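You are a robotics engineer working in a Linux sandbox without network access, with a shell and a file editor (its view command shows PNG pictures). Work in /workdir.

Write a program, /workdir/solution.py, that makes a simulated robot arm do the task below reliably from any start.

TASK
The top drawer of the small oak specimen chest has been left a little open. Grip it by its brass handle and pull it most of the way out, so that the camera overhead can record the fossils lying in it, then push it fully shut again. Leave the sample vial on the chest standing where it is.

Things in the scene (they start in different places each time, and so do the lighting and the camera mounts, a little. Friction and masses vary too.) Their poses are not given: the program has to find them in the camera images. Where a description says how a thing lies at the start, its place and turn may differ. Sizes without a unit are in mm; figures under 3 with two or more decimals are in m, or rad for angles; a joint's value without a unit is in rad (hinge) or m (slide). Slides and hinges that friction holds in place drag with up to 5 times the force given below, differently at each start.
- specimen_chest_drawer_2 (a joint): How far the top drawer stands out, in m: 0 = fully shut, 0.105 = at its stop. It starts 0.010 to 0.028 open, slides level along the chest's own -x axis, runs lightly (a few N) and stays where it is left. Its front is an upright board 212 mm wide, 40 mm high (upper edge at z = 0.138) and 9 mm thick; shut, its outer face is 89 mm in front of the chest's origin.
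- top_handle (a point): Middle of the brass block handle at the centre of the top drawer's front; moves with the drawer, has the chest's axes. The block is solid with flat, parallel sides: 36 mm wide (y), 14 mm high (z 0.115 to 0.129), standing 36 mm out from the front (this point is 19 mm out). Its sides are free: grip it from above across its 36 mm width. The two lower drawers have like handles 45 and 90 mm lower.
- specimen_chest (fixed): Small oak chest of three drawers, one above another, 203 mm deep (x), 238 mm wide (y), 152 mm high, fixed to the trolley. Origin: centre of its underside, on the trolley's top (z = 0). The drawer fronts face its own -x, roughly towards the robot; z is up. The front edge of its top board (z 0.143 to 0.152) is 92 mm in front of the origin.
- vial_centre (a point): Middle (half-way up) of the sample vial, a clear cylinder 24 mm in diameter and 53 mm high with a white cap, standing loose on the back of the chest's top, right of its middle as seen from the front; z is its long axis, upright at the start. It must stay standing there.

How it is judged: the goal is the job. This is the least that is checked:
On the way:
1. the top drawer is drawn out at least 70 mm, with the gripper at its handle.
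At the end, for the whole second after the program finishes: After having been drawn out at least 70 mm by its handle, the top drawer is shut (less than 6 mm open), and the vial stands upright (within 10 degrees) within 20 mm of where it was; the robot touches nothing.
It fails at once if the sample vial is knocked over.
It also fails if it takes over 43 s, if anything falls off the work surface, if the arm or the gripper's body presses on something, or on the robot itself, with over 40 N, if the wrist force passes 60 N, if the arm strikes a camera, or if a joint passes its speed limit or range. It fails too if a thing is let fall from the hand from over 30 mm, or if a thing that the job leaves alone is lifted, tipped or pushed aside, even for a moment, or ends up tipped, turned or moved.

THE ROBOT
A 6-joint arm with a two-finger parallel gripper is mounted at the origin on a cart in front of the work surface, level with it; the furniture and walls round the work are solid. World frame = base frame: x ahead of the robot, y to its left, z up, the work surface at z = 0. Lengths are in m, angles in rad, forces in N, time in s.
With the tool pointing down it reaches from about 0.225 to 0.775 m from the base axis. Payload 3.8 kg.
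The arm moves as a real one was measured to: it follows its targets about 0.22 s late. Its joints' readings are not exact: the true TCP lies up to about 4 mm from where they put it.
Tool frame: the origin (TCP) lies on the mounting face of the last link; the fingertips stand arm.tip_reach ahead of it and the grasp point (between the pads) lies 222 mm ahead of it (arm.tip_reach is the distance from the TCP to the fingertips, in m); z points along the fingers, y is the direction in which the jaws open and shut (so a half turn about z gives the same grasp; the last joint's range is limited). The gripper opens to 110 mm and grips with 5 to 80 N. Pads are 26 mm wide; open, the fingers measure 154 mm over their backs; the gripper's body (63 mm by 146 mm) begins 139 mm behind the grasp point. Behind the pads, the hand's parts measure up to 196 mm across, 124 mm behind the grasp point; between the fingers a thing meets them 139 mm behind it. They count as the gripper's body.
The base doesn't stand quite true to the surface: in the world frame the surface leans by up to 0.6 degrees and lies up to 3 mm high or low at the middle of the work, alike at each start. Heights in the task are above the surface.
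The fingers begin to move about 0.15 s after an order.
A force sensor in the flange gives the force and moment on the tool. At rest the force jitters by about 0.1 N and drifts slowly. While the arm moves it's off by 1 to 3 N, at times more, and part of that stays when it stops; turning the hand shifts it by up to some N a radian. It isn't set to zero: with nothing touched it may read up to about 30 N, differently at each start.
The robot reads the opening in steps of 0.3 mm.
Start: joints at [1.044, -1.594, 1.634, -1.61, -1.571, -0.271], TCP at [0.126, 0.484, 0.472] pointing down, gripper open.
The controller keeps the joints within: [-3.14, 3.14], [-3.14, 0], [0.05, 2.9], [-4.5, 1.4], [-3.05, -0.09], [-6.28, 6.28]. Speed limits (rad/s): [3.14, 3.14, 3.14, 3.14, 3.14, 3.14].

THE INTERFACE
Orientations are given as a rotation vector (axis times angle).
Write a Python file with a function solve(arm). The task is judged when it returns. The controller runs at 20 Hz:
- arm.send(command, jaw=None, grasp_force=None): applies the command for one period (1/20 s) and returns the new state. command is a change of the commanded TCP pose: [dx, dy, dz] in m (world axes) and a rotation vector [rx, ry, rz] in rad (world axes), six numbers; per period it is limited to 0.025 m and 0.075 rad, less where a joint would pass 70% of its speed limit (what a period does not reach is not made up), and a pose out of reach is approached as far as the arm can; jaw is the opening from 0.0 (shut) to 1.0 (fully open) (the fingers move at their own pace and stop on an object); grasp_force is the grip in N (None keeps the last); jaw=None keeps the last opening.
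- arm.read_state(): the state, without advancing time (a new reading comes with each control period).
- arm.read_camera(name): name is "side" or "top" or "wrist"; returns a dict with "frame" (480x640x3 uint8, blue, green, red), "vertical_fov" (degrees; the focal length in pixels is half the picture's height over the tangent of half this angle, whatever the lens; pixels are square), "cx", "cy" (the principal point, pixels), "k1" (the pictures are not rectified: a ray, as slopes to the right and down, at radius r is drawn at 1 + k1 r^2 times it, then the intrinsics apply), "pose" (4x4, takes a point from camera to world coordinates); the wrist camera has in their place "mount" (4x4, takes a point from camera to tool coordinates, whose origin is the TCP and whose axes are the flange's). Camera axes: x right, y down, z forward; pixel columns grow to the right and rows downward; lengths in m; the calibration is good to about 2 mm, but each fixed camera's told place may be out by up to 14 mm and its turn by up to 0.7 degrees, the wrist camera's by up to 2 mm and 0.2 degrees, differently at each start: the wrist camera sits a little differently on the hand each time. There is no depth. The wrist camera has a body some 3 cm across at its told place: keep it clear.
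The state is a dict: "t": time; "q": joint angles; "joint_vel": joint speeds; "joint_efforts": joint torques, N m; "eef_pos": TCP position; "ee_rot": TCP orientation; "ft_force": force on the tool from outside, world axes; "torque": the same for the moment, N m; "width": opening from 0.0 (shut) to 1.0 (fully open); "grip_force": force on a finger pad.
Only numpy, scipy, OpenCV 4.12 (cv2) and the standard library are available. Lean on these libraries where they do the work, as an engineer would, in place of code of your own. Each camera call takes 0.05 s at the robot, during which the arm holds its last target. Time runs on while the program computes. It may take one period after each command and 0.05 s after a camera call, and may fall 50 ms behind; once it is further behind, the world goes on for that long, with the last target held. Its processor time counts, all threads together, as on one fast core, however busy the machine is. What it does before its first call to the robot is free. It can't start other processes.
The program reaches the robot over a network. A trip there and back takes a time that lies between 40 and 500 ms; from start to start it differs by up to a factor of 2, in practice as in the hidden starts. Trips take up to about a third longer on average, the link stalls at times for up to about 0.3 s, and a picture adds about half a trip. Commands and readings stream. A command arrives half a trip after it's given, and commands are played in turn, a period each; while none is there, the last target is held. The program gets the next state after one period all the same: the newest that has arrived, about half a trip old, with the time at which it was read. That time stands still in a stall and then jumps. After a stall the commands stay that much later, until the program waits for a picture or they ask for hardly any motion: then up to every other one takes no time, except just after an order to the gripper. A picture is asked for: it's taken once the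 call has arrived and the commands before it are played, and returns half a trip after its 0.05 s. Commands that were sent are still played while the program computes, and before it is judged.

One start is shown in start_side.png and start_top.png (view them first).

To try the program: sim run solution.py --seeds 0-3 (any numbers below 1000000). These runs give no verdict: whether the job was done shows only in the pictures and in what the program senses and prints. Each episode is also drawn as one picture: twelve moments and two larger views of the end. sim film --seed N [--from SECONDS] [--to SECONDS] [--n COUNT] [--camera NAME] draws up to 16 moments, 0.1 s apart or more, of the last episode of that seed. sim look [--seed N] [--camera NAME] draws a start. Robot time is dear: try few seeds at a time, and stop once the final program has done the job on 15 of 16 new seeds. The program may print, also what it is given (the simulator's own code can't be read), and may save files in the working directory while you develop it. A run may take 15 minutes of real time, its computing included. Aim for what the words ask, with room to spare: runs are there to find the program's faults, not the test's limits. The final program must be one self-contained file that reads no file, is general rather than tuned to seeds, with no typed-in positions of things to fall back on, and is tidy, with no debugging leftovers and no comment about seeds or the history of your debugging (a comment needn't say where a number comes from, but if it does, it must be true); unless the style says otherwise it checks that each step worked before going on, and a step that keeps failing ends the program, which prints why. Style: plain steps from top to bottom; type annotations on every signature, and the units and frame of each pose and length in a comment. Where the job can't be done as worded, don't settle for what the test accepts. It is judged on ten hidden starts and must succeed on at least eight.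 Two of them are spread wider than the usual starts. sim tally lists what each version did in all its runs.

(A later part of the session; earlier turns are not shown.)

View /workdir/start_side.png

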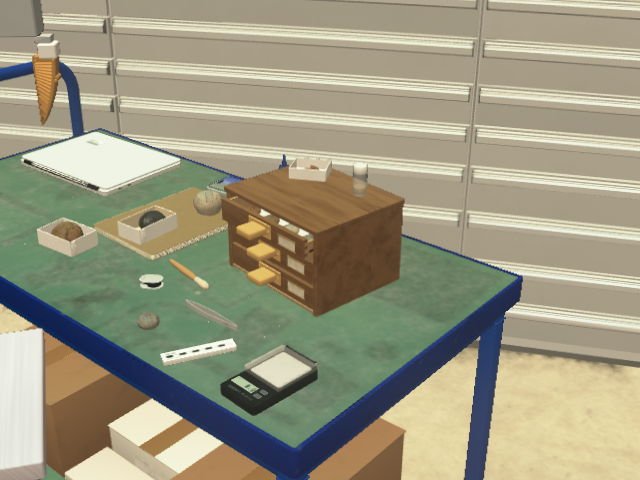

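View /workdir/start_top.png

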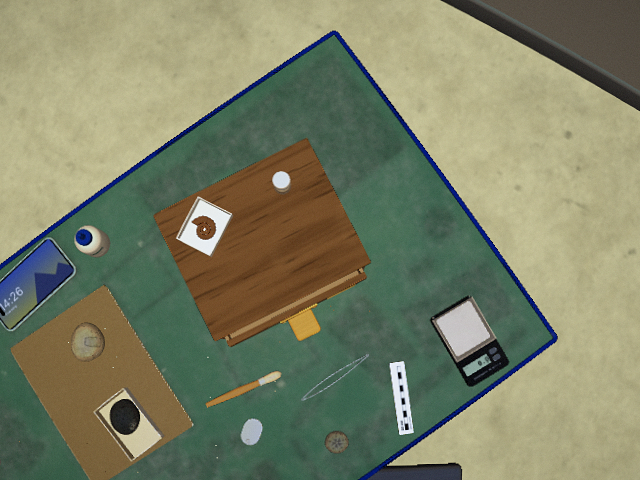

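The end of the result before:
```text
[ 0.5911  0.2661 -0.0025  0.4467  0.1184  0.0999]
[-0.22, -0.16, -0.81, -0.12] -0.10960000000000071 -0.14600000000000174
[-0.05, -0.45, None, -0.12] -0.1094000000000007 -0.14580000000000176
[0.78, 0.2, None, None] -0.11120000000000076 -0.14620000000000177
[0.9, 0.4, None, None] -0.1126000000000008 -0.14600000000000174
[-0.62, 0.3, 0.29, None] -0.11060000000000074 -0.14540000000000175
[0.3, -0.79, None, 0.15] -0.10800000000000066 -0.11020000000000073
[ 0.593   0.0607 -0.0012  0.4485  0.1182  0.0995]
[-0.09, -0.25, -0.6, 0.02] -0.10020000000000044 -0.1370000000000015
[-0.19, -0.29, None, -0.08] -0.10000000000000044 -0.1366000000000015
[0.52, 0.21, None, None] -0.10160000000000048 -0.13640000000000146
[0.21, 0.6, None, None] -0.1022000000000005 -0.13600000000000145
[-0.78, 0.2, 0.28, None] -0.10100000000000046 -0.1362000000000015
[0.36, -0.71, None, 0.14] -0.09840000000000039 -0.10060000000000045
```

```bash
cd /workdir; cat > solution.py <<'E'
"""Pull the specimen chest's top drawer out by its handle, show it to the overhead camera, shut it.

Units are m, rad, N and s. The world frame is the robot's base frame. The chest frame has its
origin under the chest's centre, z up and the drawers opening along -x.
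"""
from __future__ import annotations

from typing import Any, NamedTuple

import cv2
import numpy as np
from numpy.typing import ArrayLike
from scipy.ndimage import gaussian_filter1d
from scipy.optimize import least_squares
from scipy.spatial.transform import Rotation

Picture = dict[str, Any]  # as from arm.read_camera, always with "pose" (camera to world, m)

# The chest (m, chest frame, drawer shut).
BOARD_Z = 0.152  # upper face of the top board
BOARD_FRONT_X = -0.092
BOARD_BACK_X = 0.100
BOARD_HALF_WIDTH = 0.1185
DRAWER_FACE_X = -0.089
HANDLE_LENGTH = 0.036
HANDLE_WIDTH = 0.036
HANDLE_TOP_Z = 0.129
HANDLE_MID_Z = 0.122

# Openings of the drawer (m along the chest's -x, 0 = shut).
START_OPENING = 0.019  # middle of the range that it starts in
PULL_OPENING = 0.092
OPEN_ENOUGH = 0.082
SHUT_ENOUGH = 0.002

# The hand.
PERIOD = 0.05  # s
GRASP_OFFSET = np.array([0.0, 0.0, 0.222])  # m, tool frame
JAW_SPAN = 0.110  # m, fully open
JAW_CLEAR = 0.070  # m, opening that passes the handle
LEAN = np.radians(15)  # rad, away from the chest, to stay out of the overhead camera's view
GRIP_STANDOFF = 0.024  # m, from the drawer's face to the grasp point
HOVER_HEIGHT = 0.065  # m, of the grasp point above the handle's middle
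SURVEY_POINT = (-0.16, 0.0, 0.27)  # m, chest frame: grasp point with the whole board in view
GRIP_FORCES = (25.0, 40.0)  # N, first and second try
FREE_FORCE_LIMIT = 12.0  # N, where nothing should be touched
SLIDE_FORCE_LIMIT = 35.0  # N, while sliding the drawer
SEATING_FORCE = 6.0  # N, rise over the drawer's drag that shows it has met the chest


class StepFailed(Exception):
    """A step did not work; the message says why."""


class Chest(NamedTuple):
    """Pose of the chest frame."""

    origin: np.ndarray  # m, world frame
    yaw: float  # rad, about world z

    @property
    def rotation(self) -> Rotation:
        """Chest axes to world axes."""
        return Rotation.from_euler("z", self.yaw)

    def to_world(self, points: ArrayLike) -> np.ndarray:
        """Points (..., 3; m) from the chest frame to the world frame."""
        return np.asarray(points) @ self.rotation.as_matrix().T + self.origin

    def from_world(self, points: ArrayLike) -> np.ndarray:
        """Points (..., 3; m) from the world frame to the chest frame."""
        return (np.asarray(points) - self.origin) @ self.rotation.as_matrix()


# ---------------------------------------------------------------- seeing

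def sample(picture: Picture, image: np.ndarray, points: np.ndarray) -> np.ndarray:
    """Values of image where the picture shows a grid of points (rows, columns, 3; m, world)."""
    pose = picture["pose"]
    in_camera = (points - pose[:3, 3]) @ pose[:3, :3]  # m, camera frame
    slopes = in_camera[..., :2] / in_camera[..., 2:]
    slopes *= 1 + picture["k1"] * np.sum(slopes**2, axis=-1, keepdims=True)
    focal = image.shape[0] / 2 / np.tan(np.radians(picture["vertical_fov"]) / 2)  # pixels
    pixels = focal * slopes + (picture["cx"], picture["cy"])
    return cv2.remap(np.asarray(image, np.float32), pixels.astype(np.float32), None,
                     cv2.INTER_LINEAR, borderMode=cv2.BORDER_REPLICATE)


def level_grid(xs: np.ndarray, ys: np.ndarray, z: float) -> np.ndarray:
    """Points (len(xs), len(ys), 3) at height z; m, in the frame of the arguments."""
    x, y = np.meshgrid(xs, ys, indexing="ij")
    return np.dstack([x, y, np.full_like(x, z)])


def outline_kernels(cell: float) -> tuple[np.ndarray, np.ndarray]:
    """Inside-minus-outside filters for the chest and its handle seen from above; cell in m."""
    count = round(0.168 / cell)
    ticks = np.arange(-count, count + 1) * cell
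    x, y = np.meshgrid(ticks, ticks, indexing="ij")  # m, chest frame
    face = DRAWER_FACE_X - START_OPENING  # m, chest frame
    rim = 0.016  # m

    def box(front: float, back: float, half_width: float, grow: float = 0.0) -> np.ndarray:
        return (x > front - grow) & (x < back + grow) & (np.abs(y) < half_width + grow)

    def contrast(inside: np.ndarray, outside: np.ndarray) -> np.ndarray:
        return (inside / inside.sum() - outside / outside.sum()).astype(np.float32)

    core, body, halo = (box(face, BOARD_BACK_X, BOARD_HALF_WIDTH, g) for g in (-rim, 0.0, rim))
    handle = box(face - HANDLE_LENGTH, face, HANDLE_WIDTH / 2, -0.002)
    around = box(face - HANDLE_LENGTH, face, HANDLE_WIDTH / 2, 0.022)
    return contrast(body & ~core, halo & ~body), contrast(handle, around & ~handle & ~body)


def match_outline(picture: Picture, centre: np.ndarray, reach: float,
                  yaws: np.ndarray) -> Chest | None:
    """Rough pose of the chest within reach (m) of centre (m, world), at one of yaws (rad)."""
    hsv = cv2.cvtColor(cv2.blur(picture["frame"], (3, 3)), cv2.COLOR_BGR2HSV)
    hue, saturation, value = cv2.split(hsv.astype(np.float32))
    warm = ((hue > 3) & (hue < 32)) * np.clip((saturation - 105) / 40, 0, 1)
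    oak_and_brass = np.dstack([warm, warm * value / 255])

    cell = 0.005  # m
    body_kernel, handle_kernel = outline_kernels(cell)
    border = len(body_kernel) // 2
    count = round(reach / cell) + border
    ticks = np.arange(-count, count + 1) * cell
    grid = level_grid(ticks, ticks, BOARD_Z)
    best, best_score = None, 0.6
    for yaw in yaws:
        plane = Chest(centre * (1, 1, 0), yaw)
        oak, brass = cv2.split(sample(picture, oak_and_brass, plane.to_world(grid)))
        scores = cv2.filter2D(oak, -1, body_kernel) + cv2.filter2D(brass, -1, handle_kernel)
        _, score, _, (column, row) = cv2.minMaxLoc(scores[border:-border, border:-border])
        if score > best_score:
            origin = plane.to_world((ticks[border + row], ticks[border + column], 0.0))
            best, best_score = Chest(origin, yaw), score
    return best


def fit_board(picture: Picture, chest: Chest, reach: float) -> tuple[Chest, np.ndarray]:
    """Fit the chest's pose to the top board's edges, sought within reach (m) of the given pose.

    Also returns the share of points that lie on the fit, for the left, right, back and front edge.
    """
    count = 50  # points on each edge
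    front, back, side = BOARD_FRONT_X, BOARD_BACK_X, BOARD_HALF_WIDTH
    ends = [((front, side), (back, side)), ((front, -side), (back, -side)),
            ((back, -side), (back, side)), ((front, -side), (front, side))]
    model = np.vstack([np.linspace((*a, BOARD_Z), (*b, BOARD_Z), count + 4)[2:-2]
                       for a, b in ends])  # m, chest frame
    normals = np.repeat([(0, 1, 0), (0, -1, 0), (1, 0, 0), (-1, 0, 0)], count, axis=0)

    offsets = np.arange(-reach, reach, 0.0002)  # m, outwards
    scans = chest.to_world(model[:, None] + offsets[:, None] * normals[:, None])
    gradient = gaussian_filter1d(sample(picture, picture["frame"], scans), 2.5, axis=1, order=1)
    strength = np.linalg.norm(gradient, axis=2)
    # The drawer has edges close to the board's front edge: take the first clear fall into shade.
    shading = -gradient[-count:].sum(axis=2)
    onset = offsets[np.argmax(shading > 0.3 * shading.max(axis=1, keepdims=True), axis=1)]
    strength[-count:] = shading * (offsets < onset[:, None] + 0.002)
    edges = scans[np.arange(len(scans)), strength.argmax(axis=1)]  # m, world frame
    eye = picture["pose"][:3, 3]  # m, world frame
    rays = edges - eye

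    def misses(pose: np.ndarray) -> np.ndarray:
        """Distances (m) of the edges from the model at pose (x, y, z in m, yaw in rad; world)."""
        on_board = eye + rays * (pose[2] + BOARD_Z - eye[2]) / rays[:, 2:]
        return np.sum((Chest(pose[:3], pose[3]).from_world(on_board) - model) * normals, axis=1)

    fit = least_squares(misses, [*chest.origin, chest.yaw], loss="cauchy", f_scale=reach / 6)
    return Chest(fit.x[:3], fit.x[3]), np.mean(np.abs(fit.fun).reshape(4, count) < 0.0015, axis=1)


def see_opening(picture: Picture, chest: Chest, expected: float) -> float | None:
    """The drawer's opening (m) near expected (m), from the two ends of the handle's upper face."""
    step = 0.0002  # m
    length = round(HANDLE_LENGTH / step)
    out = np.arange(max(expected - 0.025, -0.005), expected + 0.025 + HANDLE_LENGTH, step)  # m
    strip = level_grid(DRAWER_FACE_X - out, np.linspace(-0.01, 0.01, 11), HANDLE_TOP_Z)
    blue, green, red = np.median(sample(picture, picture["frame"], chest.to_world(strip)), axis=1).T
    yellowing = gaussian_filter1d((red + green) / 2 - blue, 4, order=1)
    root, tip = yellowing[:-length].clip(min=0), (-yellowing[length:]).clip(min=0)
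    scores = np.sqrt(root * tip)
    return float(out[scores.argmax()]) if scores.max() > 1.5 else None


# ---------------------------------------------------------------- moving

class Hand:
    """The arm, commanded by the pose of its grasp point."""

    def __init__(self, arm: Any) -> None:
        self.arm = arm
        self.state = arm.read_state()
        self.target = self.point()  # m, world frame: commanded grasp point
        self.rotation = Rotation.from_rotvec(self.state["ee_rot"])  # commanded, tool to world
        self.force_zero = np.array(self.state["ft_force"])  # N, world axes

    def point(self) -> np.ndarray:
        """The grasp point as last read (m, world frame)."""
        turn = Rotation.from_rotvec(self.state["ee_rot"])
        return self.state["eef_pos"] + turn.apply(GRASP_OFFSET)

    def force(self) -> np.ndarray:
        """The force on the tool (N, world axes)."""
        return self.state["ft_force"] - self.force_zero

    def gap(self) -> float:
        """The opening between the pads (m)."""
        return self.state["width"] * JAW_SPAN

    def zero_force(self) -> None:
        """Take the present reading as that of touching nothing."""
        self.force_zero = np.array(self.state["ft_force"])

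    def wait(self, seconds: float) -> None:
        """Hold the target."""
        for _ in range(round(seconds / PERIOD)):
            self.state = self.arm.send(np.zeros(6))

    def settle(self) -> None:
        """Wait until the readings have caught up with the target."""
        for _ in range(round(2.0 / PERIOD)):
            miss = np.linalg.norm(self.point() - self.target)  # m
            if miss < 0.0004 or (miss < 0.002 and np.abs(self.state["joint_vel"]).max() < 0.004):
                return
            self.wait(PERIOD)
        if miss > 0.005:
            raise StepFailed(f"the arm stopped {1000 * miss:.0f} mm from its target")

    def step(self, target: np.ndarray, rotation: Rotation) -> None:
        """For one period, command a grasp point (m, world) and a rotation (tool to world)."""
        shift = (target - rotation.apply(GRASP_OFFSET)
                 - (self.target - self.rotation.apply(GRASP_OFFSET)))  # m, of the TCP, world axes
        self.state = self.arm.send(np.r_[shift, (rotation * self.rotation.inv()).as_rotvec()])
        self.target, self.rotation = target, rotation

    def move(self, target: np.ndarray, rotation: Rotation, speed: float, limit: float) -> bool:
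        """Go straight to a grasp point (m, world) and rotation (tool to world).

        speed is the mean, in m/s. Returns False, going back to where it was felt, if the force
        passes limit (N).
        """
        start, start_rotation = self.target, self.rotation
        turn = (rotation * start_rotation.inv()).as_rotvec()  # rad, world axes
        seconds = max(np.linalg.norm(target - start) / speed, np.linalg.norm(turn) / 0.6, 0.3)
        for phase in np.linspace(0, np.pi, round(seconds / PERIOD) + 1)[1:]:
            share = (1 - np.cos(phase)) / 2
            self.step(start + share * (target - start),
                      Rotation.from_rotvec(share * turn) * start_rotation)
            if np.linalg.norm(self.force()) > limit:
                self.move(self.point(), self.rotation, 0.2, np.inf)
                return False
        self.settle()
        return True

    def set_jaw(self, gap: float, grip_force: float | None = None) -> None:
        """Order an opening (m) and a grip (N), without waiting for the fingers."""
        self.state = self.arm.send(np.zeros(6), jaw=gap / JAW_SPAN, grasp_force=grip_force)

    def look(self) -> Picture:
        """A wrist picture; the arm must be at rest."""
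        picture = self.arm.read_camera("wrist")
        self.state = self.arm.read_state()
        tool = np.eye(4)  # tool to world, m
        tool[:3, :3] = Rotation.from_rotvec(self.state["ee_rot"]).as_matrix()
        tool[:3, 3] = self.state["eef_pos"]
        return {**picture, "pose": tool @ picture["mount"]}


def hand_rotation(chest: Chest) -> Rotation:
    """Tool to world: fingers down, jaws across the handle, wrist camera on the chest's side."""
    return chest.rotation * Rotation.from_euler("y", np.pi - LEAN)


def grip_point(chest: Chest, opening: float, height: float = 0.0) -> np.ndarray:
    """Grasp point (m, world) on the handle at an opening (m), drawn up the lean by height (m)."""
    x = DRAWER_FACE_X - opening - GRIP_STANDOFF - height * np.tan(LEAN)
    return chest.to_world((x, 0.0, HANDLE_MID_Z + height))


# ---------------------------------------------------------------- steps

def find_chest(hand: Hand) -> Chest:
    """Find the chest roughly, with the overhead camera."""
    for _ in range(3):
        picture = hand.arm.read_camera("top")
        eye, axis = picture["pose"][:3, 3], picture["pose"][:3, 2]  # world frame
        centre = eye + axis * (BOARD_Z - eye[2]) / axis[2]  # m, world: middle of the view
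        bearing = np.arctan2(centre[1], centre[0])  # rad: yaw at which the drawers face the base
        chest = match_outline(picture, centre, 0.28, bearing + np.radians(np.arange(-69, 70, 3)))
        if chest is not None:
            return chest
    raise StepFailed("the overhead camera does not show the chest")


def measure_chest(hand: Hand, chest: Chest) -> Chest:
    """Bring the wrist camera over the chest and measure its pose from the top board."""
    for _ in range(3):
        if not hand.move(chest.to_world(SURVEY_POINT), hand_rotation(chest), 0.2,
                         2 * FREE_FORCE_LIMIT):
            raise StepFailed("the hand met something on its way to the chest")
        hand.zero_force()
        picture = hand.look()
        seen = match_outline(picture, chest.origin, 0.05, chest.yaw + np.radians(np.arange(-6, 7)))
        if seen is None:
            continue
        chest = seen
        for reach in (0.012, 0.005, 0.002):  # m
            seen, shares = fit_board(picture, seen, reach)
        if np.sort(shares)[1] > 0.5 and abs(seen.origin[2]) < 0.012:
            return seen
    raise StepFailed("the wrist camera could not make out the chest's top board")


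def measure_opening(hand: Hand, chest: Chest, expected: float) -> float:
    """Measure the drawer's opening (m), near expected (m), from where the hand is."""
    for _ in range(2):
        opening = see_opening(hand.look(), chest, expected)
        if opening is not None:
            return opening
    raise StepFailed("the wrist camera could not make out the handle")


def hover(hand: Hand, chest: Chest, expected: float) -> float:
    """Bring the open hand above the handle at an expected opening (m); return that seen (m)."""
    if not hand.move(grip_point(chest, expected, HOVER_HEIGHT), hand_rotation(chest), 0.1,
                     SLIDE_FORCE_LIMIT):
        raise StepFailed("the hand met something above the handle")
    hand.zero_force()
    return measure_opening(hand, chest, expected)


def holds_handle(hand: Hand) -> bool:
    """Whether the pads press on something as wide as the handle."""
    return abs(hand.gap() - HANDLE_WIDTH) < 0.008 and hand.state["grip_force"] > 8.0


def let_go(hand: Hand) -> None:
    """Open the jaws clear of the handle."""
    hand.set_jaw(JAW_CLEAR)
    for _ in range(round(3.0 / PERIOD)):
        if hand.gap() > JAW_CLEAR - 0.015:
            return
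        hand.wait(PERIOD)
    raise StepFailed("the gripper did not open")


def grip_handle(hand: Hand, chest: Chest, opening: float, grip_force: float) -> float:
    """From above the handle at an opening (m), grip it with grip_force (N); return the opening."""
    for _ in range(2):
        hand.set_jaw(JAW_CLEAR)
        if hand.move(grip_point(chest, opening), hand_rotation(chest), 0.05, FREE_FORCE_LIMIT):
            hand.set_jaw(0.0, grip_force)
            for _ in range(round(2.5 / PERIOD)):
                hand.wait(PERIOD)
                if holds_handle(hand):
                    hand.wait(0.3)
                    return opening
            let_go(hand)
        opening = hover(hand, chest, opening)
    raise StepFailed("the gripper could not get hold of the handle")


def slide(hand: Hand, chest: Chest, inwards: float) -> bool:
    """Slide the gripped drawer by inwards (m along the chest's x); False if it jams."""
    target = hand.target + chest.rotation.apply((inwards, 0.0, 0.0))
    return hand.move(target, hand.rotation, 0.04, SLIDE_FORCE_LIMIT)


def pull_open(hand: Hand, chest: Chest, opening: float) -> float:
    """Grip the handle and draw the drawer out from opening (m); return the new opening (m)."""
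    for grip_force in GRIP_FORCES:
        opening = grip_handle(hand, chest, opening, grip_force)
        slide(hand, chest, opening - PULL_OPENING)
        reached = DRAWER_FACE_X - GRIP_STANDOFF - chest.from_world(hand.point())[0]  # m
        opening = measure_opening(hand, chest, reached)
        if holds_handle(hand) and opening > OPEN_ENOUGH:
            return opening
        let_go(hand)
        opening = hover(hand, chest, opening)
    raise StepFailed(f"the drawer came out only {1000 * opening:.0f} mm")


def show_fossils(hand: Hand) -> None:
    """Keep the drawer still while the overhead camera records it."""
    hand.arm.read_camera("top")
    hand.wait(0.5)


def seat_drawer(hand: Hand, chest: Chest, opening: float) -> None:
    """Push the gripped drawer in from opening (m), creeping the last bit until it is felt to stop."""
    margin = 0.004  # m, either side of where the drawer should be shut
    creep = 0.003 * PERIOD  # m a period
    inwards = chest.rotation.apply((1.0, 0.0, 0.0))  # world axes
    if not slide(hand, chest, max(opening - margin, 0.0)):
        return
    drag = max(-hand.force() @ inwards, 0.0)  # N
    for _ in range(round(2 * margin / creep)):
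        hand.step(hand.target + creep * inwards, hand.rotation)
        if -hand.force() @ inwards > drag + SEATING_FORCE:
            return


def push_shut(hand: Hand, chest: Chest, opening: float) -> float:
    """Shut the gripped drawer from opening (m), let go and rise; return the opening left (m)."""
    for grip_force in GRIP_FORCES:
        if not holds_handle(hand):
            opening = grip_handle(hand, chest, opening, grip_force)
        seat_drawer(hand, chest, opening)
        let_go(hand)
        opening = hover(hand, chest, 0.0)
        if opening < SHUT_ENOUGH:
            return opening
    raise StepFailed(f"the drawer still stands {1000 * opening:.0f} mm open")


def solve(arm: Any) -> None:
    """Do the job, or print which step failed."""
    hand = Hand(arm)
    try:
        chest = find_chest(hand)
        chest = measure_chest(hand, chest)
        opening = hover(hand, chest, START_OPENING)
        print(f"The drawer starts {1000 * opening:.1f} mm open.")
        opening = pull_open(hand, chest, opening)
        print(f"Drawn out to {1000 * opening:.1f} mm.")
        show_fossils(hand)
        opening = push_shut(hand, chest, opening)
        print(f"Shut: it reads {1000 * opening:.1f} mm.")
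    except StepFailed as failure:
        print(f"Stopped: {failure}.")
E
cat > wrap.txt <<'E'

import pickle as _pk
_solve=solve; _fb=fit_board; _so=see_opening
_L={'s':[],'p':[],'fit':[],'so':[]}
def fit_board(p,c,r):
    o=_fb(p,c,r); _L['fit'].append((p if r>.01 else None,tuple(c),tuple(o[0]),o[1]))
    if r<.003: print('fit',o[0].origin.round(4),round(o[0].yaw,4),o[1])
    return o
def see_opening(p,c,*e):
    o=_so(p,c,*e); _L['so'].append((p,tuple(c),e,o)); return o
class _A:
    def __init__(s,a): s.a=a; s.c=np.array(a.read_state()['eef_pos'])
    def read_state(s): return s.a.read_state()
    def read_camera(s,n):
        p=s.a.read_camera(n)
        if n!='wrist': _L['p'].append(p)
        return p
    def send(s,c,jaw=None,grasp_force=None):
        st=s.a.send(c,jaw=jaw,grasp_force=grasp_force); s.c=s.c+c[:3]; _L['s'].append({**st,'cmd':s.c,'jaw':jaw}); return st
def solve(arm):
    a=_A(arm)
    try: _solve(a)
    finally:
        print('t_end',arm.read_state()['t']); a.read_camera('top'); a.read_camera('side')
        n='d/r_%05d.pkl'%(int(_L['p'][0]['pose'][0,3]*1e7)%100000); print(n); _pk.dump(_L,open(n,'wb'))
E
cat > tr.py <<'E'
import pickle,sys,numpy as np, solution as S
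np.set_printoptions(precision=1,suppress=True,linewidth=200)
L=pickle.load(open(sys.argv[1],'rb')); c=S.Chest(*L['fit'][-1][2]); R=c.rotation.as_matrix()
i0=[i for i,s in enumerate(L['s']) if s['jaw'] is not None][0]; f0=L['s'][i0]['ft_force']
off=S.hand_rotation(c).apply(S.GRASP_OFFSET); z=np.array([-.113,0,.122])
for s in L['s'][i0::int(sys.argv[2])]: print('%.2f'%s['t'],1e3*(c.from_world(s['cmd']+off)-z),1e3*(c.from_world(s['eef_pos']+S.Rotation.from_rotvec(s['ee_rot']).apply(S.GRASP_OFFSET))-z),(s['ft_force']-f0)@R,'%.1f %.1f'%(s['width']*110,s['grip_force']))
E
cat solution.py wrap.txt > dev.py; sim run dev.py --seeds 2; python3 tr.py $(ls -t d/r_*|head -1) 2
```

```text
seed 2: ran (19.33 s, 0.31 s of it while the program computed)
  peaks (forces smoothed over 0.04 s; joint_speed as a share of its limit): {'wrist_N': 17.7, 'joint_speed': 0.24}
  printed:
    fit [ 0.5913  0.2662 -0.0031] 0.4459 [1. 1. 1. 1.]
    The drawer starts 20.8 mm open.
    Drawn out to 91.8 mm.
    Shut: it reads 1.8 mm.
    t_end 17.5583
    d/r_55522.pkl
seed 2 drawn, picture: /workdir/pics/film_4_2.png
1 run
5.25 [-36.4  -0.   65. ] [-36.4  -0.   65. ] [0. 0. 0.] 109.9 0.0
5.32 [-36.2  -0.   64.1] [-36.4   0.   65. ] [ 0.2 -0.  -0.1] 109.9 0.0
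5.44 [-35.6  -0.   61.5] [-36.4  -0.   65. ] [0.  0.1 0.1] 109.9 0.0
5.54 [-34.6  -0.   57.4] [-36.4  -0.   64.9] [-0.4  0.1  0.1] 87.3 0.0
5.65 [-33.3  -0.   51.9] [-36.1  -0.   63.9] [-0.1  0.2  0. ] 71.7 0.0
5.74 [-31.7  -0.   45.4] [-35.6  -0.   61.9] [-0.2 -0.2  0.5] 70.4 0.0
5.85 [-30.   -0.   38.1] [-34.7  -0.   58.1] [-0.7 -0.2  0.4] 70.1 0.0
5.95 [-28.2   0.   30.6] [-33.5  -0.   53.2] [-0.4  0.3 -0.2] 70.1 0.0
6.03 [-26.4  -0.   23.2] [-32.3  -0.   48.4] [-0.4  0.6  0.4] 70.1 0.0
6.15 [-24.7   0.   16.3] [-30.4  -0.   40.6] [ 0.   0.5 -0.1] 70.1 0.0
6.23 [-23.2   0.   10.2] [-29.   -0.1  34.7] [-0.1 -0.2 -0.1] 70.1 0.0
6.36 [-22.1   0.    5.3] [-26.8  -0.   25.6] [-0.7  0.5 -0.5] 70.1 0.0
6.45 [-21.3   0.    2. ] [-25.4  -0.   19.4] [-0.4  0.1  0.2] 70.1 0.0
6.55 [-20.9   0.    0.2] [-23.9  -0.   13.2] [ 0.1 -0.2 -0.3] 70.1 0.0
6.65 [-20.8   0.    0. ] [-22.7  -0.    8.1] [-0.4  0.  -0.7] 70.1 0.0
6.75 [-20.8   0.    0. ] [-21.8  -0.    4.3] [ 0.5 -0.  -0.3] 70.1 0.0
6.85 [-20.8   0.    0. ] [-21.3   0.    2. ] [ 0.  -0.2  0.1] 70.1 0.0
6.94 [-20.8   0.    0. ] [-21.1   0.    0.9] [-0.1  0.4 -0. ] 70.1 0.0
7.05 [-20.8   0.    0. ] [-20.9   0.    0.3] [-0.5  0.   0.1] 70.1 0.0
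7.15 [-20.8   0.    0. ] [-20.8   0.    0.1] [-0.4  0.3  0.3] 70.1 0.0
7.25 [-20.8   0.    0. ] [-20.8   0.    0.1] [-0.8  0.3 -0. ] 70.1 0.0
7.36 [-20.8   0.    0. ] [-20.8  -0.    0. ] [-0.6  0.4  0.2] 67.0 0.0
7.43 [-20.8   0.    0. ] [-20.8  -0.    0. ] [-0.6  0.3  0.2] 44.2 0.0
7.55 [-20.8   0.    0. ] [-20.8   0.8  -0. ] [-0.5  6.2  0.8] 33.6 25.0
7.63 [-20.8   0.    0. ] [-20.8   0.8  -0. ] [-0.6  6.1  0.6] 33.6 25.0
7.75 [-20.8   0.    0. ] [-20.8   0.8  -0. ] [-0.7  6.2  0.7] 33.6 25.0
7.85 [-20.9   0.    0. ] [-20.8   0.8  -0. ] [-0.5  6.2  0.8] 33.6 25.0
7.94 [-22.   0.   0.] [-20.8   0.8  -0. ] [-0.5  5.9  0.7] 33.6 25.0
8.05 [-24.1   0.    0. ] [-20.8   0.8  -0. ] [0.1 6.  0.3] 33.6 25.0
8.12 [-27.2   0.    0. ] [-20.9   0.7  -0. ] [0.7 5.8 0.4] 33.6 25.0
8.23 [-31.2  -0.    0. ] [-21.7   0.7  -0. ] [0.6 5.7 0.2] 33.6 25.0
8.35 [-36.   0.   0.] [-23.6   0.7  -0. ] [1.2 5.7 0.2] 33.6 25.0
8.45 [-41.4   0.    0. ] [-26.3   0.7  -0. ] [ 1.8  5.1 -0.3] 33.6 25.0
8.54 [-47.2   0.    0. ] [-29.5   0.8  -0.1] [ 1.4  5.9 -0.9] 33.6 25.0
8.65 [-53.3  -0.    0. ] [-34.2   0.8  -0.1] [ 1.4  5.8 -0.5] 33.6 25.0
8.74 [-59.5   0.    0. ] [-38.7   0.8  -0. ] [ 1.8  6.1 -1. ] 33.6 25.0
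8.85 [-65.6  -0.    0. ] [-44.6   0.8  -0. ] [1.1 7.  0.1] 33.6 25.0
8.94 [-71.4   0.    0. ] [-50.    0.8   0. ] [ 1.3  7.2 -0.6] 33.6 25.0
9.05 [-76.8  -0.    0. ] [-56.5   0.8   0. ] [1.1 7.1 0.3] 33.6 25.0
9.15 [-81.6  -0.    0. ] [-62.5   0.9   0.1] [ 1.1  6.7 -0. ] 33.6 25.0
9.23 [-85.6  -0.    0. ] [-67.4   0.9   0.1] [1.5 8.  0.3] 33.6 25.0
9.34 [-88.7  -0.    0. ] [-73.3   0.9   0.1] [1.6 8.3 1.4] 33.6 25.0
9.45 [-90.8  -0.    0. ] [-78.7   0.9   0.1] [1.  8.2 1.6] 33.6 25.0
9.54 [-91.9  -0.    0. ] [-82.6   0.9   0.1] [0.7 8.1 1.4] 33.6 25.0
9.62 [-92.  -0.   0.] [-85.3   1.    0.1] [0.9 8.7 2. ] 33.6 25.0
9.72 [-92.  -0.   0.] [-88.1   0.9   0.2] [1.4 8.3 3.3] 33.6 25.0
9.82 [-92.  -0.   0.] [-90.    1.    0.2] [0.9 8.7 2.9] 33.6 25.0
9.95 [-92.  -0.   0.] [-91.1   0.9   0.2] [0.9 8.8 2.9] 33.6 25.0
10.03 [-92.  -0.   0.] [-91.4   0.9   0.2] [1.  8.9 3.3] 33.6 25.0
10.15 [-92.  -0.   0.] [-91.6   0.9   0.2] [1.  8.5 3.1] 33.6 25.0
10.68 [-92.  -0.   0.] [-91.7   0.9   0.2] [0.9 8.5 3. ] 33.6 25.0
10.78 [-92.  -0.   0.] [-91.7   0.9   0.2] [1.1 8.6 3.2] 33.6 25.0
10.89 [-92.  -0.   0.] [-91.7   0.9   0.2] [1.1 8.3 3.3] 33.6 25.0
10.98 [-92.  -0.   0.] [-91.7   0.9   0.2] [1.1 8.5 3.1] 33.6 25.0
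11.09 [-92.  -0.   0.] [-91.7   0.9   0.2] [1.1 8.5 3.1] 33.6 25.0
11.19 [-91.6  -0.    0. ] [-91.7   0.9   0.2] [1.1 8.3 3.2] 33.6 25.0
11.29 [-90.2  -0.    0. ] [-91.7   0.9   0.2] [1.  8.5 3.3] 33.6 25.0
11.40 [-88.  -0.   0.] [-91.6   1.    0.2] [-0.7  8.8  4.7] 33.6 25.0
11.50 [-85.   0.   0.] [-91.2   1.    0.2] [-1.3  8.7  4.6] 33.6 25.0
11.61 [-81.3   0.    0. ] [-90.    1.    0.2] [-1.2  9.2  4. ] 33.6 25.0
11.68 [-76.9  -0.    0. ] [-88.7   1.    0.2] [-1.5  8.4  3.8] 33.6 25.0
11.80 [-71.8  -0.    0. ] [-85.8   0.9   0.2] [-1.4  8.8  4.4] 33.6 25.0
11.89 [-66.3  -0.    0. ] [-82.7   0.9   0.2] [-1.6  8.3  3.5] 33.6 25.0
12.00 [-60.5   0.    0. ] [-78.4   0.9   0.1] [-1.4  7.9  3.4] 33.6 25.0
12.10 [-54.4  -0.    0. ] [-73.8   0.9   0.1] [-1.6  8.3  2.4] 33.6 25.0
12.18 [-48.1  -0.    0. ] [-69.5   0.9   0.1] [-0.9  8.   2.6] 33.6 25.0
12.28 [-41.9   0.    0. ] [-64.    0.9   0.1] [-1.6  7.3  2.5] 33.6 25.0
12.40 [-35.8  -0.    0. ] [-57.2   0.8   0.1] [-1.5  7.6  2. ] 33.6 25.0
12.47 [-29.9  -0.    0. ] [-52.6   0.8   0. ] [-1.8  6.9  1.4] 33.6 25.0
12.60 [-24.4   0.    0. ] [-45.    0.8   0. ] [-2.1  6.6  0.6] 33.6 25.0
12.71 [-19.4   0.    0. ] [-38.4   0.8  -0. ] [-1.5  6.3  1.3] 33.6 25.0
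12.79 [-15.   0.   0.] [-33.5   0.8  -0. ] [-1.5  6.5  0.7] 33.6 25.0
12.89 [-11.2  -0.    0. ] [-27.9   0.8  -0.1] [-1.3  6.7  0.1] 33.6 25.0
13.00 [-8.2  0.   0. ] [-22.3   0.7  -0.1] [-1.4  5.6  0. ] 33.6 25.0
13.08 [-6. -0.  0.] [-18.4   0.7  -0.1] [-1.3  5.5 -0. ] 33.6 25.0
13.19 [-4.7 -0.   0. ] [-13.9   0.7  -0.1] [-1.6  5.1 -0.3] 33.6 25.0
13.30 [-4.2  0.   0. ] [-10.3   0.7  -0.1] [-1.3  5.7  0.2] 33.6 25.0
13.40 [-4.2  0.   0. ] [-7.8  0.7 -0.1] [-1.6  4.8  0.2] 33.6 25.0
13.50 [-4.2  0.   0. ] [-6.   0.7 -0.1] [-1.4  5.2  0.6] 33.6 25.0
13.61 [-4.2  0.   0. ] [-5.   0.7 -0.1] [-1.5  5.1  0.3] 33.6 25.0
13.70 [-4.2  0.   0. ] [-4.6  0.7 -0.1] [-1.1  5.   0.2] 33.6 25.0
13.80 [-4.1  0.   0. ] [-4.4  0.7 -0.1] [-1.1  5.1  0.1] 33.6 25.0
13.89 [-3.8  0.   0. ] [-4.4  0.7 -0.1] [-1.1  5.   0.1] 33.6 25.0
14.00 [-3.5  0.   0. ] [-4.3  0.7 -0.1] [-1.1  5.1  0. ] 33.6 25.0
14.07 [-3.2  0.   0. ] [-4.2  0.7 -0.1] [-1.   5.2  0.1] 33.6 25.0
14.19 [-2.9  0.   0. ] [-4.   0.7 -0.1] [-1.   5.3  0.3] 33.6 25.0
14.30 [-2.6  0.   0. ] [-3.7  0.7 -0.1] [-0.8  5.4  0.3] 33.6 25.0
14.41 [-2.3  0.   0. ] [-3.4  0.7 -0.1] [-0.9  5.2  0.4] 33.6 25.0
14.50 [-2.  0.  0.] [-3.1  0.7 -0.1] [-1.2  5.1  0.2] 33.6 25.0
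14.59 [-1.7  0.   0. ] [-2.8  0.7 -0.1] [-1.   5.6  0.4] 33.6 25.0
14.70 [-1.4  0.   0. ] [-2.5  0.7 -0.1] [-1.   5.2  0.3] 33.6 25.0
14.80 [-1.1  0.   0. ] [-2.2  0.7 -0.1] [-1.3  5.4  0. ] 33.6 25.0
14.90 [-0.8  0.   0. ] [-1.9  0.7 -0.1] [-1.2  5.4  0.3] 33.6 25.0
15.00 [-0.5  0.   0. ] [-1.6  0.7 -0.1] [-1.2  5.6  0.3] 33.6 25.0
15.08 [-0.2  0.   0. ] [-1.4  0.7 -0.1] [-1.5  5.7  0.3] 33.6 25.0
15.20 [0.1 0.  0. ] [-1.   0.7 -0.1] [-1.5  5.7  0.2] 33.6 25.0
15.29 [0.4 0.  0. ] [-0.7  0.7 -0.1] [-1.6  5.4  0.4] 33.6 25.0
15.40 [0.7 0.  0. ] [-0.4  0.7 -0.1] [-1.2  5.4  0.6] 33.6 25.0
15.50 [1. 0. 0.] [-0.1  0.7 -0.1] [-1.3  5.7  0.8] 33.6 25.0
15.60 [1.3 0.  0. ] [ 0.1  0.7 -0.1] [-5.8  6.   3.9] 33.6 25.0
15.70 [1.5 0.  0. ] [ 0.2  0.7 -0.1] [-9.5  6.   6.5] 33.6 25.0
15.79 [1.5 0.  0. ] [ 0.3  0.7 -0.2] [-12.2   6.3   7.6] 33.6 25.0
15.89 [1.5 0.  0. ] [ 0.5  0.7 -0.3] [-14.5   6.5   8.9] 33.6 25.0
15.98 [1.5 0.  0. ] [ 1.   0.3 -0.1] [-0.1  0.1  0.2] 42.9 0.0
16.10 [1.2 0.  0.8] [1.4 0.  0. ] [-0.6  0.4  0.2] 67.0 0.0
16.21 [-0.6  0.   7.1] [1.4 0.  0. ] [-0.5  0.2  0.2] 69.6 0.0
16.30 [-3.9  0.  18.4] [ 1.4 -0.   0.1] [-0.4  0.3  0.1] 69.9 0.0
16.40 [-8.   0.  32.5] [ 0.9 -0.   1.6] [ 0.1 -0.1 -1.2] 70.1 0.0
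16.50 [-12.1   0.   46.6] [-0.6  0.   6.6] [ 0.4 -0.3 -1.5] 70.1 0.0
16.60 [-15.4  -0.   57.9] [-3.1 -0.  15.5] [-0.5 -0.1 -1. ] 70.1 0.0
16.68 [-17.2   0.   64.2] [-5.7 -0.1 25.2] [-0.8  0.3 -1.3] 70.1 0.0
16.78 [-17.4  -0.   65. ] [-9.2 -0.1 37.8] [-1.  -0.1 -0.8] 70.1 0.0
16.79 [-17.4  -0.   65. ] [-9.5 -0.1 38.9] [-0.5 -0.2 -0.8] 70.1 0.0
16.99 [-17.4  -0.   65. ] [-15.   -0.1  58. ] [-0.1 -0.2 -0.7] 70.1 0.0
17.09 [-17.4  -0.   65. ] [-16.3  -0.1  62. ] [-0.1  0.4 -0.2] 70.1 0.0
17.18 [-17.4  -0.   65. ] [-16.9  -0.   63.7] [-0.8  0.2 -0.8] 70.1 0.0
17.30 [-17.4  -0.   65. ] [-17.2  -0.   64.5] [-0.2  0.2 -0.8] 70.1 0.0
```

```bash
cd /workdir; cat > vw.py <<'E'
import pickle,sys,numpy as np,cv2, solution as S
rows=[]
for f in sys.argv[1:]:
    L=pickle.load(open(f,'rb')); r=[]
    for p,c,e,o in (L['so'][0],L['so'][1],L['so'][-1]):
        c=S.Chest(*c); o=o or 0; xs=-.089-o+.03-np.arange(400)*.0002
        I=S.sample(p,p['frame'],c.to_world(S.level_grid(xs,.035-np.arange(350)*.0002,.129))).astype(np.uint8)
        for y in (150,330): I[y,60:120]=(255,0,0); I[y,230:290]=(255,0,0)
        cv2.putText(I,'%.1f'%(o*1e3),(5,25),0,.8,(255,255,255),2); r.append(I)
    c=S.Chest(*L['fit'][-1][2])
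    for p in (L['p'][-3],L['p'][-2]): r.append(S.sample(p,p['frame'],c.to_world(S.level_grid(.14-np.arange(400)*.001,.18-np.arange(360)*.001,.14))).astype(np.uint8))
    rows.append(np.hstack(r))
cv2.imwrite('m.png',np.vstack(rows))
E
python3 vw.py d/r_55522.pkl
```

View /workdir/m.png

View /workdir/pics/film_4_2.png

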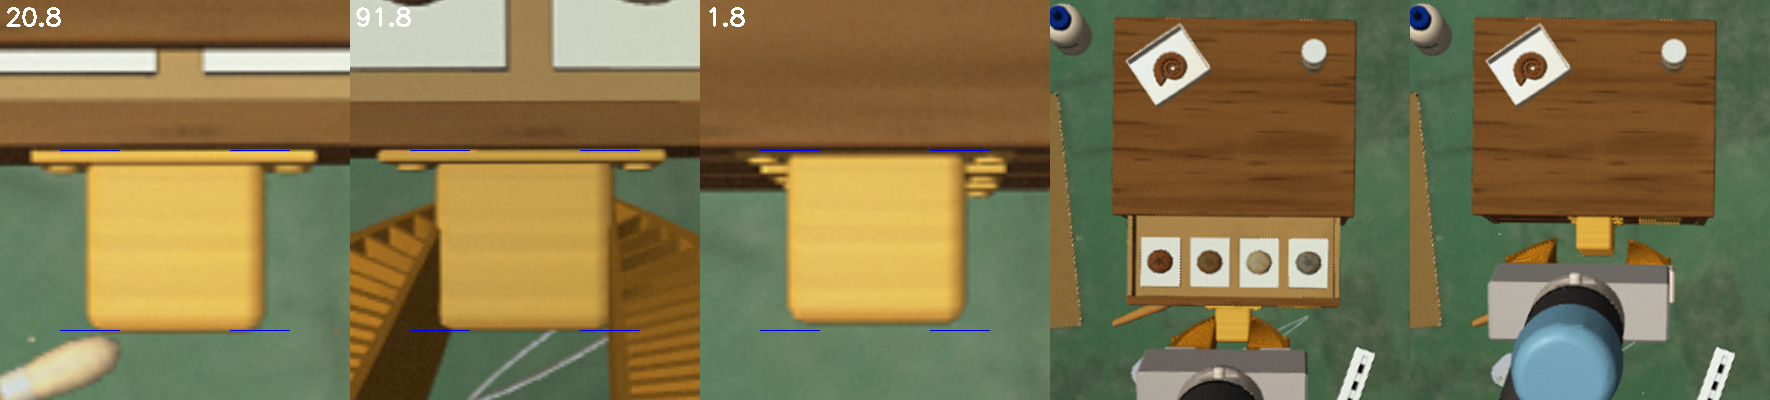

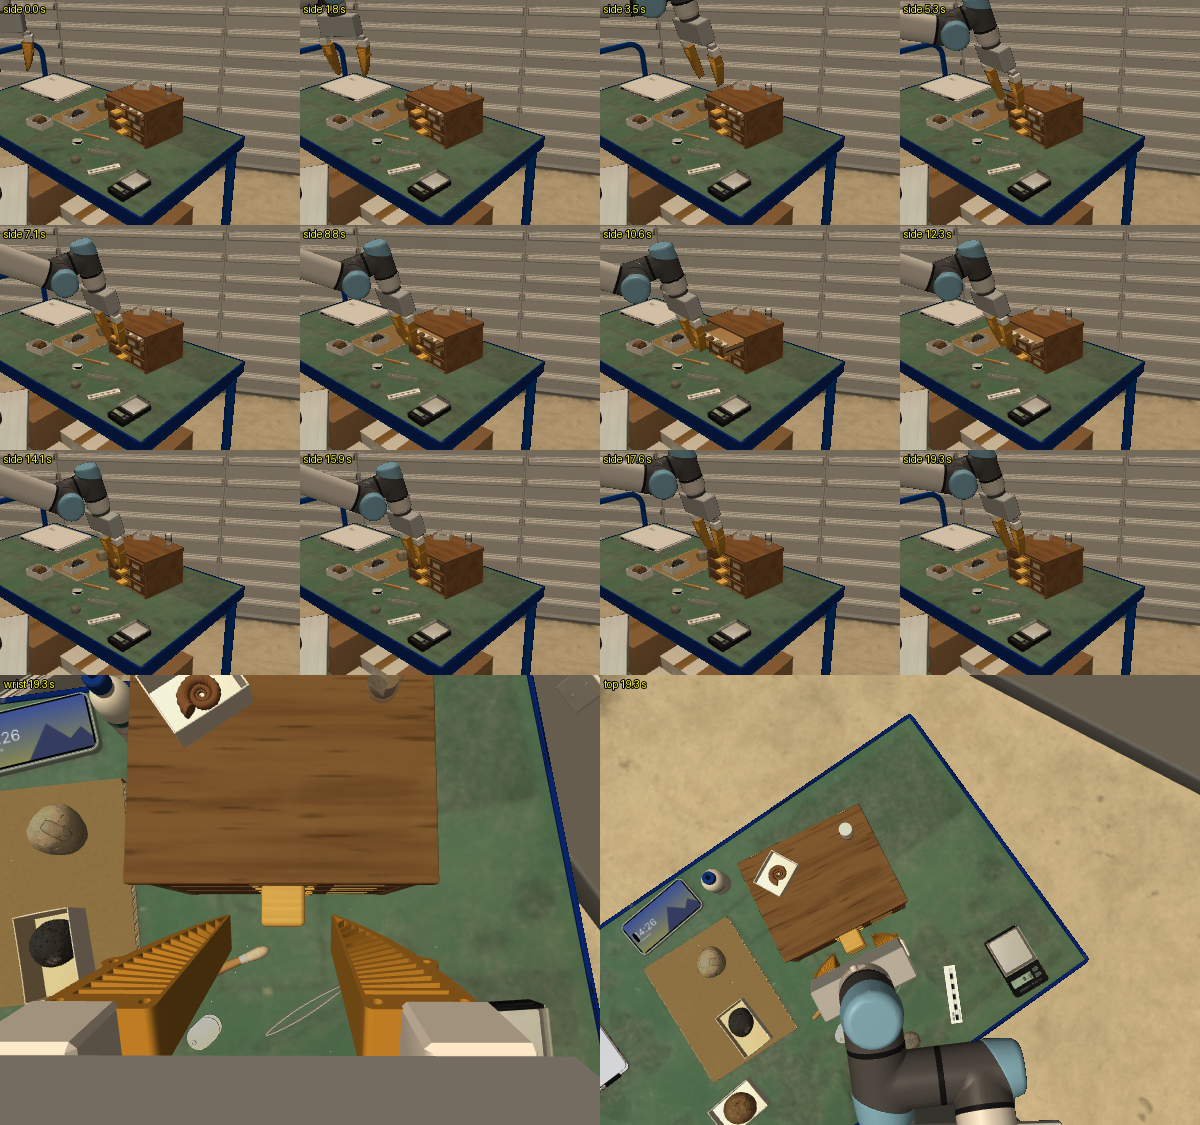

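```bash
cd /workdir; python3 - <<'E'
s=open('solution.py').read()
def r(a,b):
    global s
    assert s.count(a)==1,a
    s=s.replace(a,b)
r("import gaussian_filter1d","import gaussian_filter1d, maximum_filter1d")
r("    scores = np.sqrt(root * tip)\n","    # The top board can hide the handle's root, so only the tip has to match exactly.\n    scores = np.sqrt(maximum_filter1d(root, round(0.010 / step)) * tip)\n")
r('''    def set_jaw(''','''    def relax(self) -> None:
        """Take the side load off a gripped thing: aim at where it has drawn the arm."""
        self.step(self.point(), self.rotation)

    def set_jaw(''')
r("                    hand.wait(0.3)\n","                    hand.wait(0.3)\n                    hand.relax()\n")
r("opening > OPEN_ENOUGH:\n","opening > OPEN_ENOUGH:\n            hand.relax()\n")
r("margin = 0.004","margin = 0.003")
r("creep = 0.003 *","creep = 0.0015 *")
r('''creeping the last bit until it is felt to stop.''','''creeping at the end until it meets its stop.''')
open('solution.py','w').write(s)
import pickle,solution as S
for p,c,e,o in pickle.load(open('d/r_55522.pkl','rb'))['so']: print(o,S.see_opening(p,S.Chest(*c),*e))
E
cat solution.py wrap.txt > dev.py; sim run dev.py --seeds 3-8 | tee log1; python3 vw.py $(grep -o 'd/r_.*' log1)
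```

View /workdir/m.png

```text
0.020799999999999954 0.020799999999999954
0.09175541643864457 0.09155541643864457
0.0017999999999999882 0.00019999999999999098
seed 3: ran (22.23 s, 0.32 s of it while the program computed)
  peaks (forces smoothed over 0.04 s; joint_speed as a share of its limit): {'wrist_N': 12.84, 'joint_speed': 0.31}
  printed:
    fit [ 0.5931  0.0611 -0.0025] 0.448 [1. 1. 1. 1.]
    The drawer starts 11.6 mm open.
    Drawn out to 91.3 mm.
    Shut: it reads -0.2 mm.
    t_end 20.4083
    d/r_98092.pkl
seed 4: ran (22.78 s, 0.32 s of it while the program computed)
  peaks (forces smoothed over 0.04 s; joint_speed as a share of its limit): {'wrist_N': 7.35, 'joint_speed': 0.23}
  printed:
    fit [ 0.6772  0.1858 -0.0054] 0.2997 [1.   1.   0.92 0.9 ]
    The drawer starts 14.4 mm open.
    Drawn out to 91.3 mm.
    Shut: it reads -2.2 mm.
    t_end 20.9583
    d/r_53828.pkl
seed 5: ran (21.27 s, 0.32 s of it while the program computed)
  peaks (forces smoothed over 0.04 s; joint_speed as a share of its limit): {'wrist_N': 12.22, 'joint_speed': 0.23}
  printed:
    fit [ 0.6599  0.15   -0.0036] 0.1327 [1.   1.   0.98 1.  ]
    The drawer starts 10.8 mm open.
    Drawn out to 91.2 mm.
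    Shut: it reads -0.2 mm.
    t_end 19.55
    d/r_15936.pkl
seed 6: ran (22.29 s, 0.34 s of it while the program computed)
  peaks (forces smoothed over 0.04 s; joint_speed as a share of its limit): {'wrist_N': 5.23, 'joint_speed': 0.25}
  printed:
    fit [ 0.6625  0.1231 -0.0033] 0.2614 [0.98 1.   1.   0.94]
    The drawer starts 14.6 mm open.
    Drawn out to 91.5 mm.
    Shut: it reads -2.4 mm.
    t_end 20.575
    d/r_59717.pkl
seed 7: ran (21.11 s, 0.3 s of it while the program computed)
  peaks (forces smoothed over 0.04 s; joint_speed as a share of its limit): {'wrist_N': 12.54, 'joint_speed': 0.2}
  printed:
    fit [ 0.6635  0.2303 -0.0031] 0.1441 [1. 1. 1. 1.]
    The drawer starts 15.4 mm open.
    Drawn out to 91.3 mm.
    Shut: it reads -0.0 mm.
    t_end 19.35
    d/r_06121.pkl
seed 8: ran (21.73 s, 0.31 s of it while the program computed)
  peaks (forces smoothed over 0.04 s; joint_speed as a share of its limit): {'wrist_N': 21.82, 'joint_speed': 0.24}
  printed:
    fit [ 0.601   0.2605 -0.0019] 0.5497 [0.98 1.   0.92 0.8 ]
    The drawer starts 10.8 mm open.
    Drawn out to 89.8 mm.
    Shut: it reads -1.6 mm.
    t_end 20.05
    d/r_16519.pkl
seed 3 drawn, picture: /workdir/pics/film_10_3.png
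seed 4 drawn, picture: /workdir/pics/film_10_4.png
seed 5 drawn, picture: /workdir/pics/film_10_5.png
seed 6 drawn, picture: /workdir/pics/film_10_6.png
seed 7 drawn, picture: /workdir/pics/film_10_7.png
seed 8 drawn, picture: /workdir/pics/film_10_8.png
6 run
```

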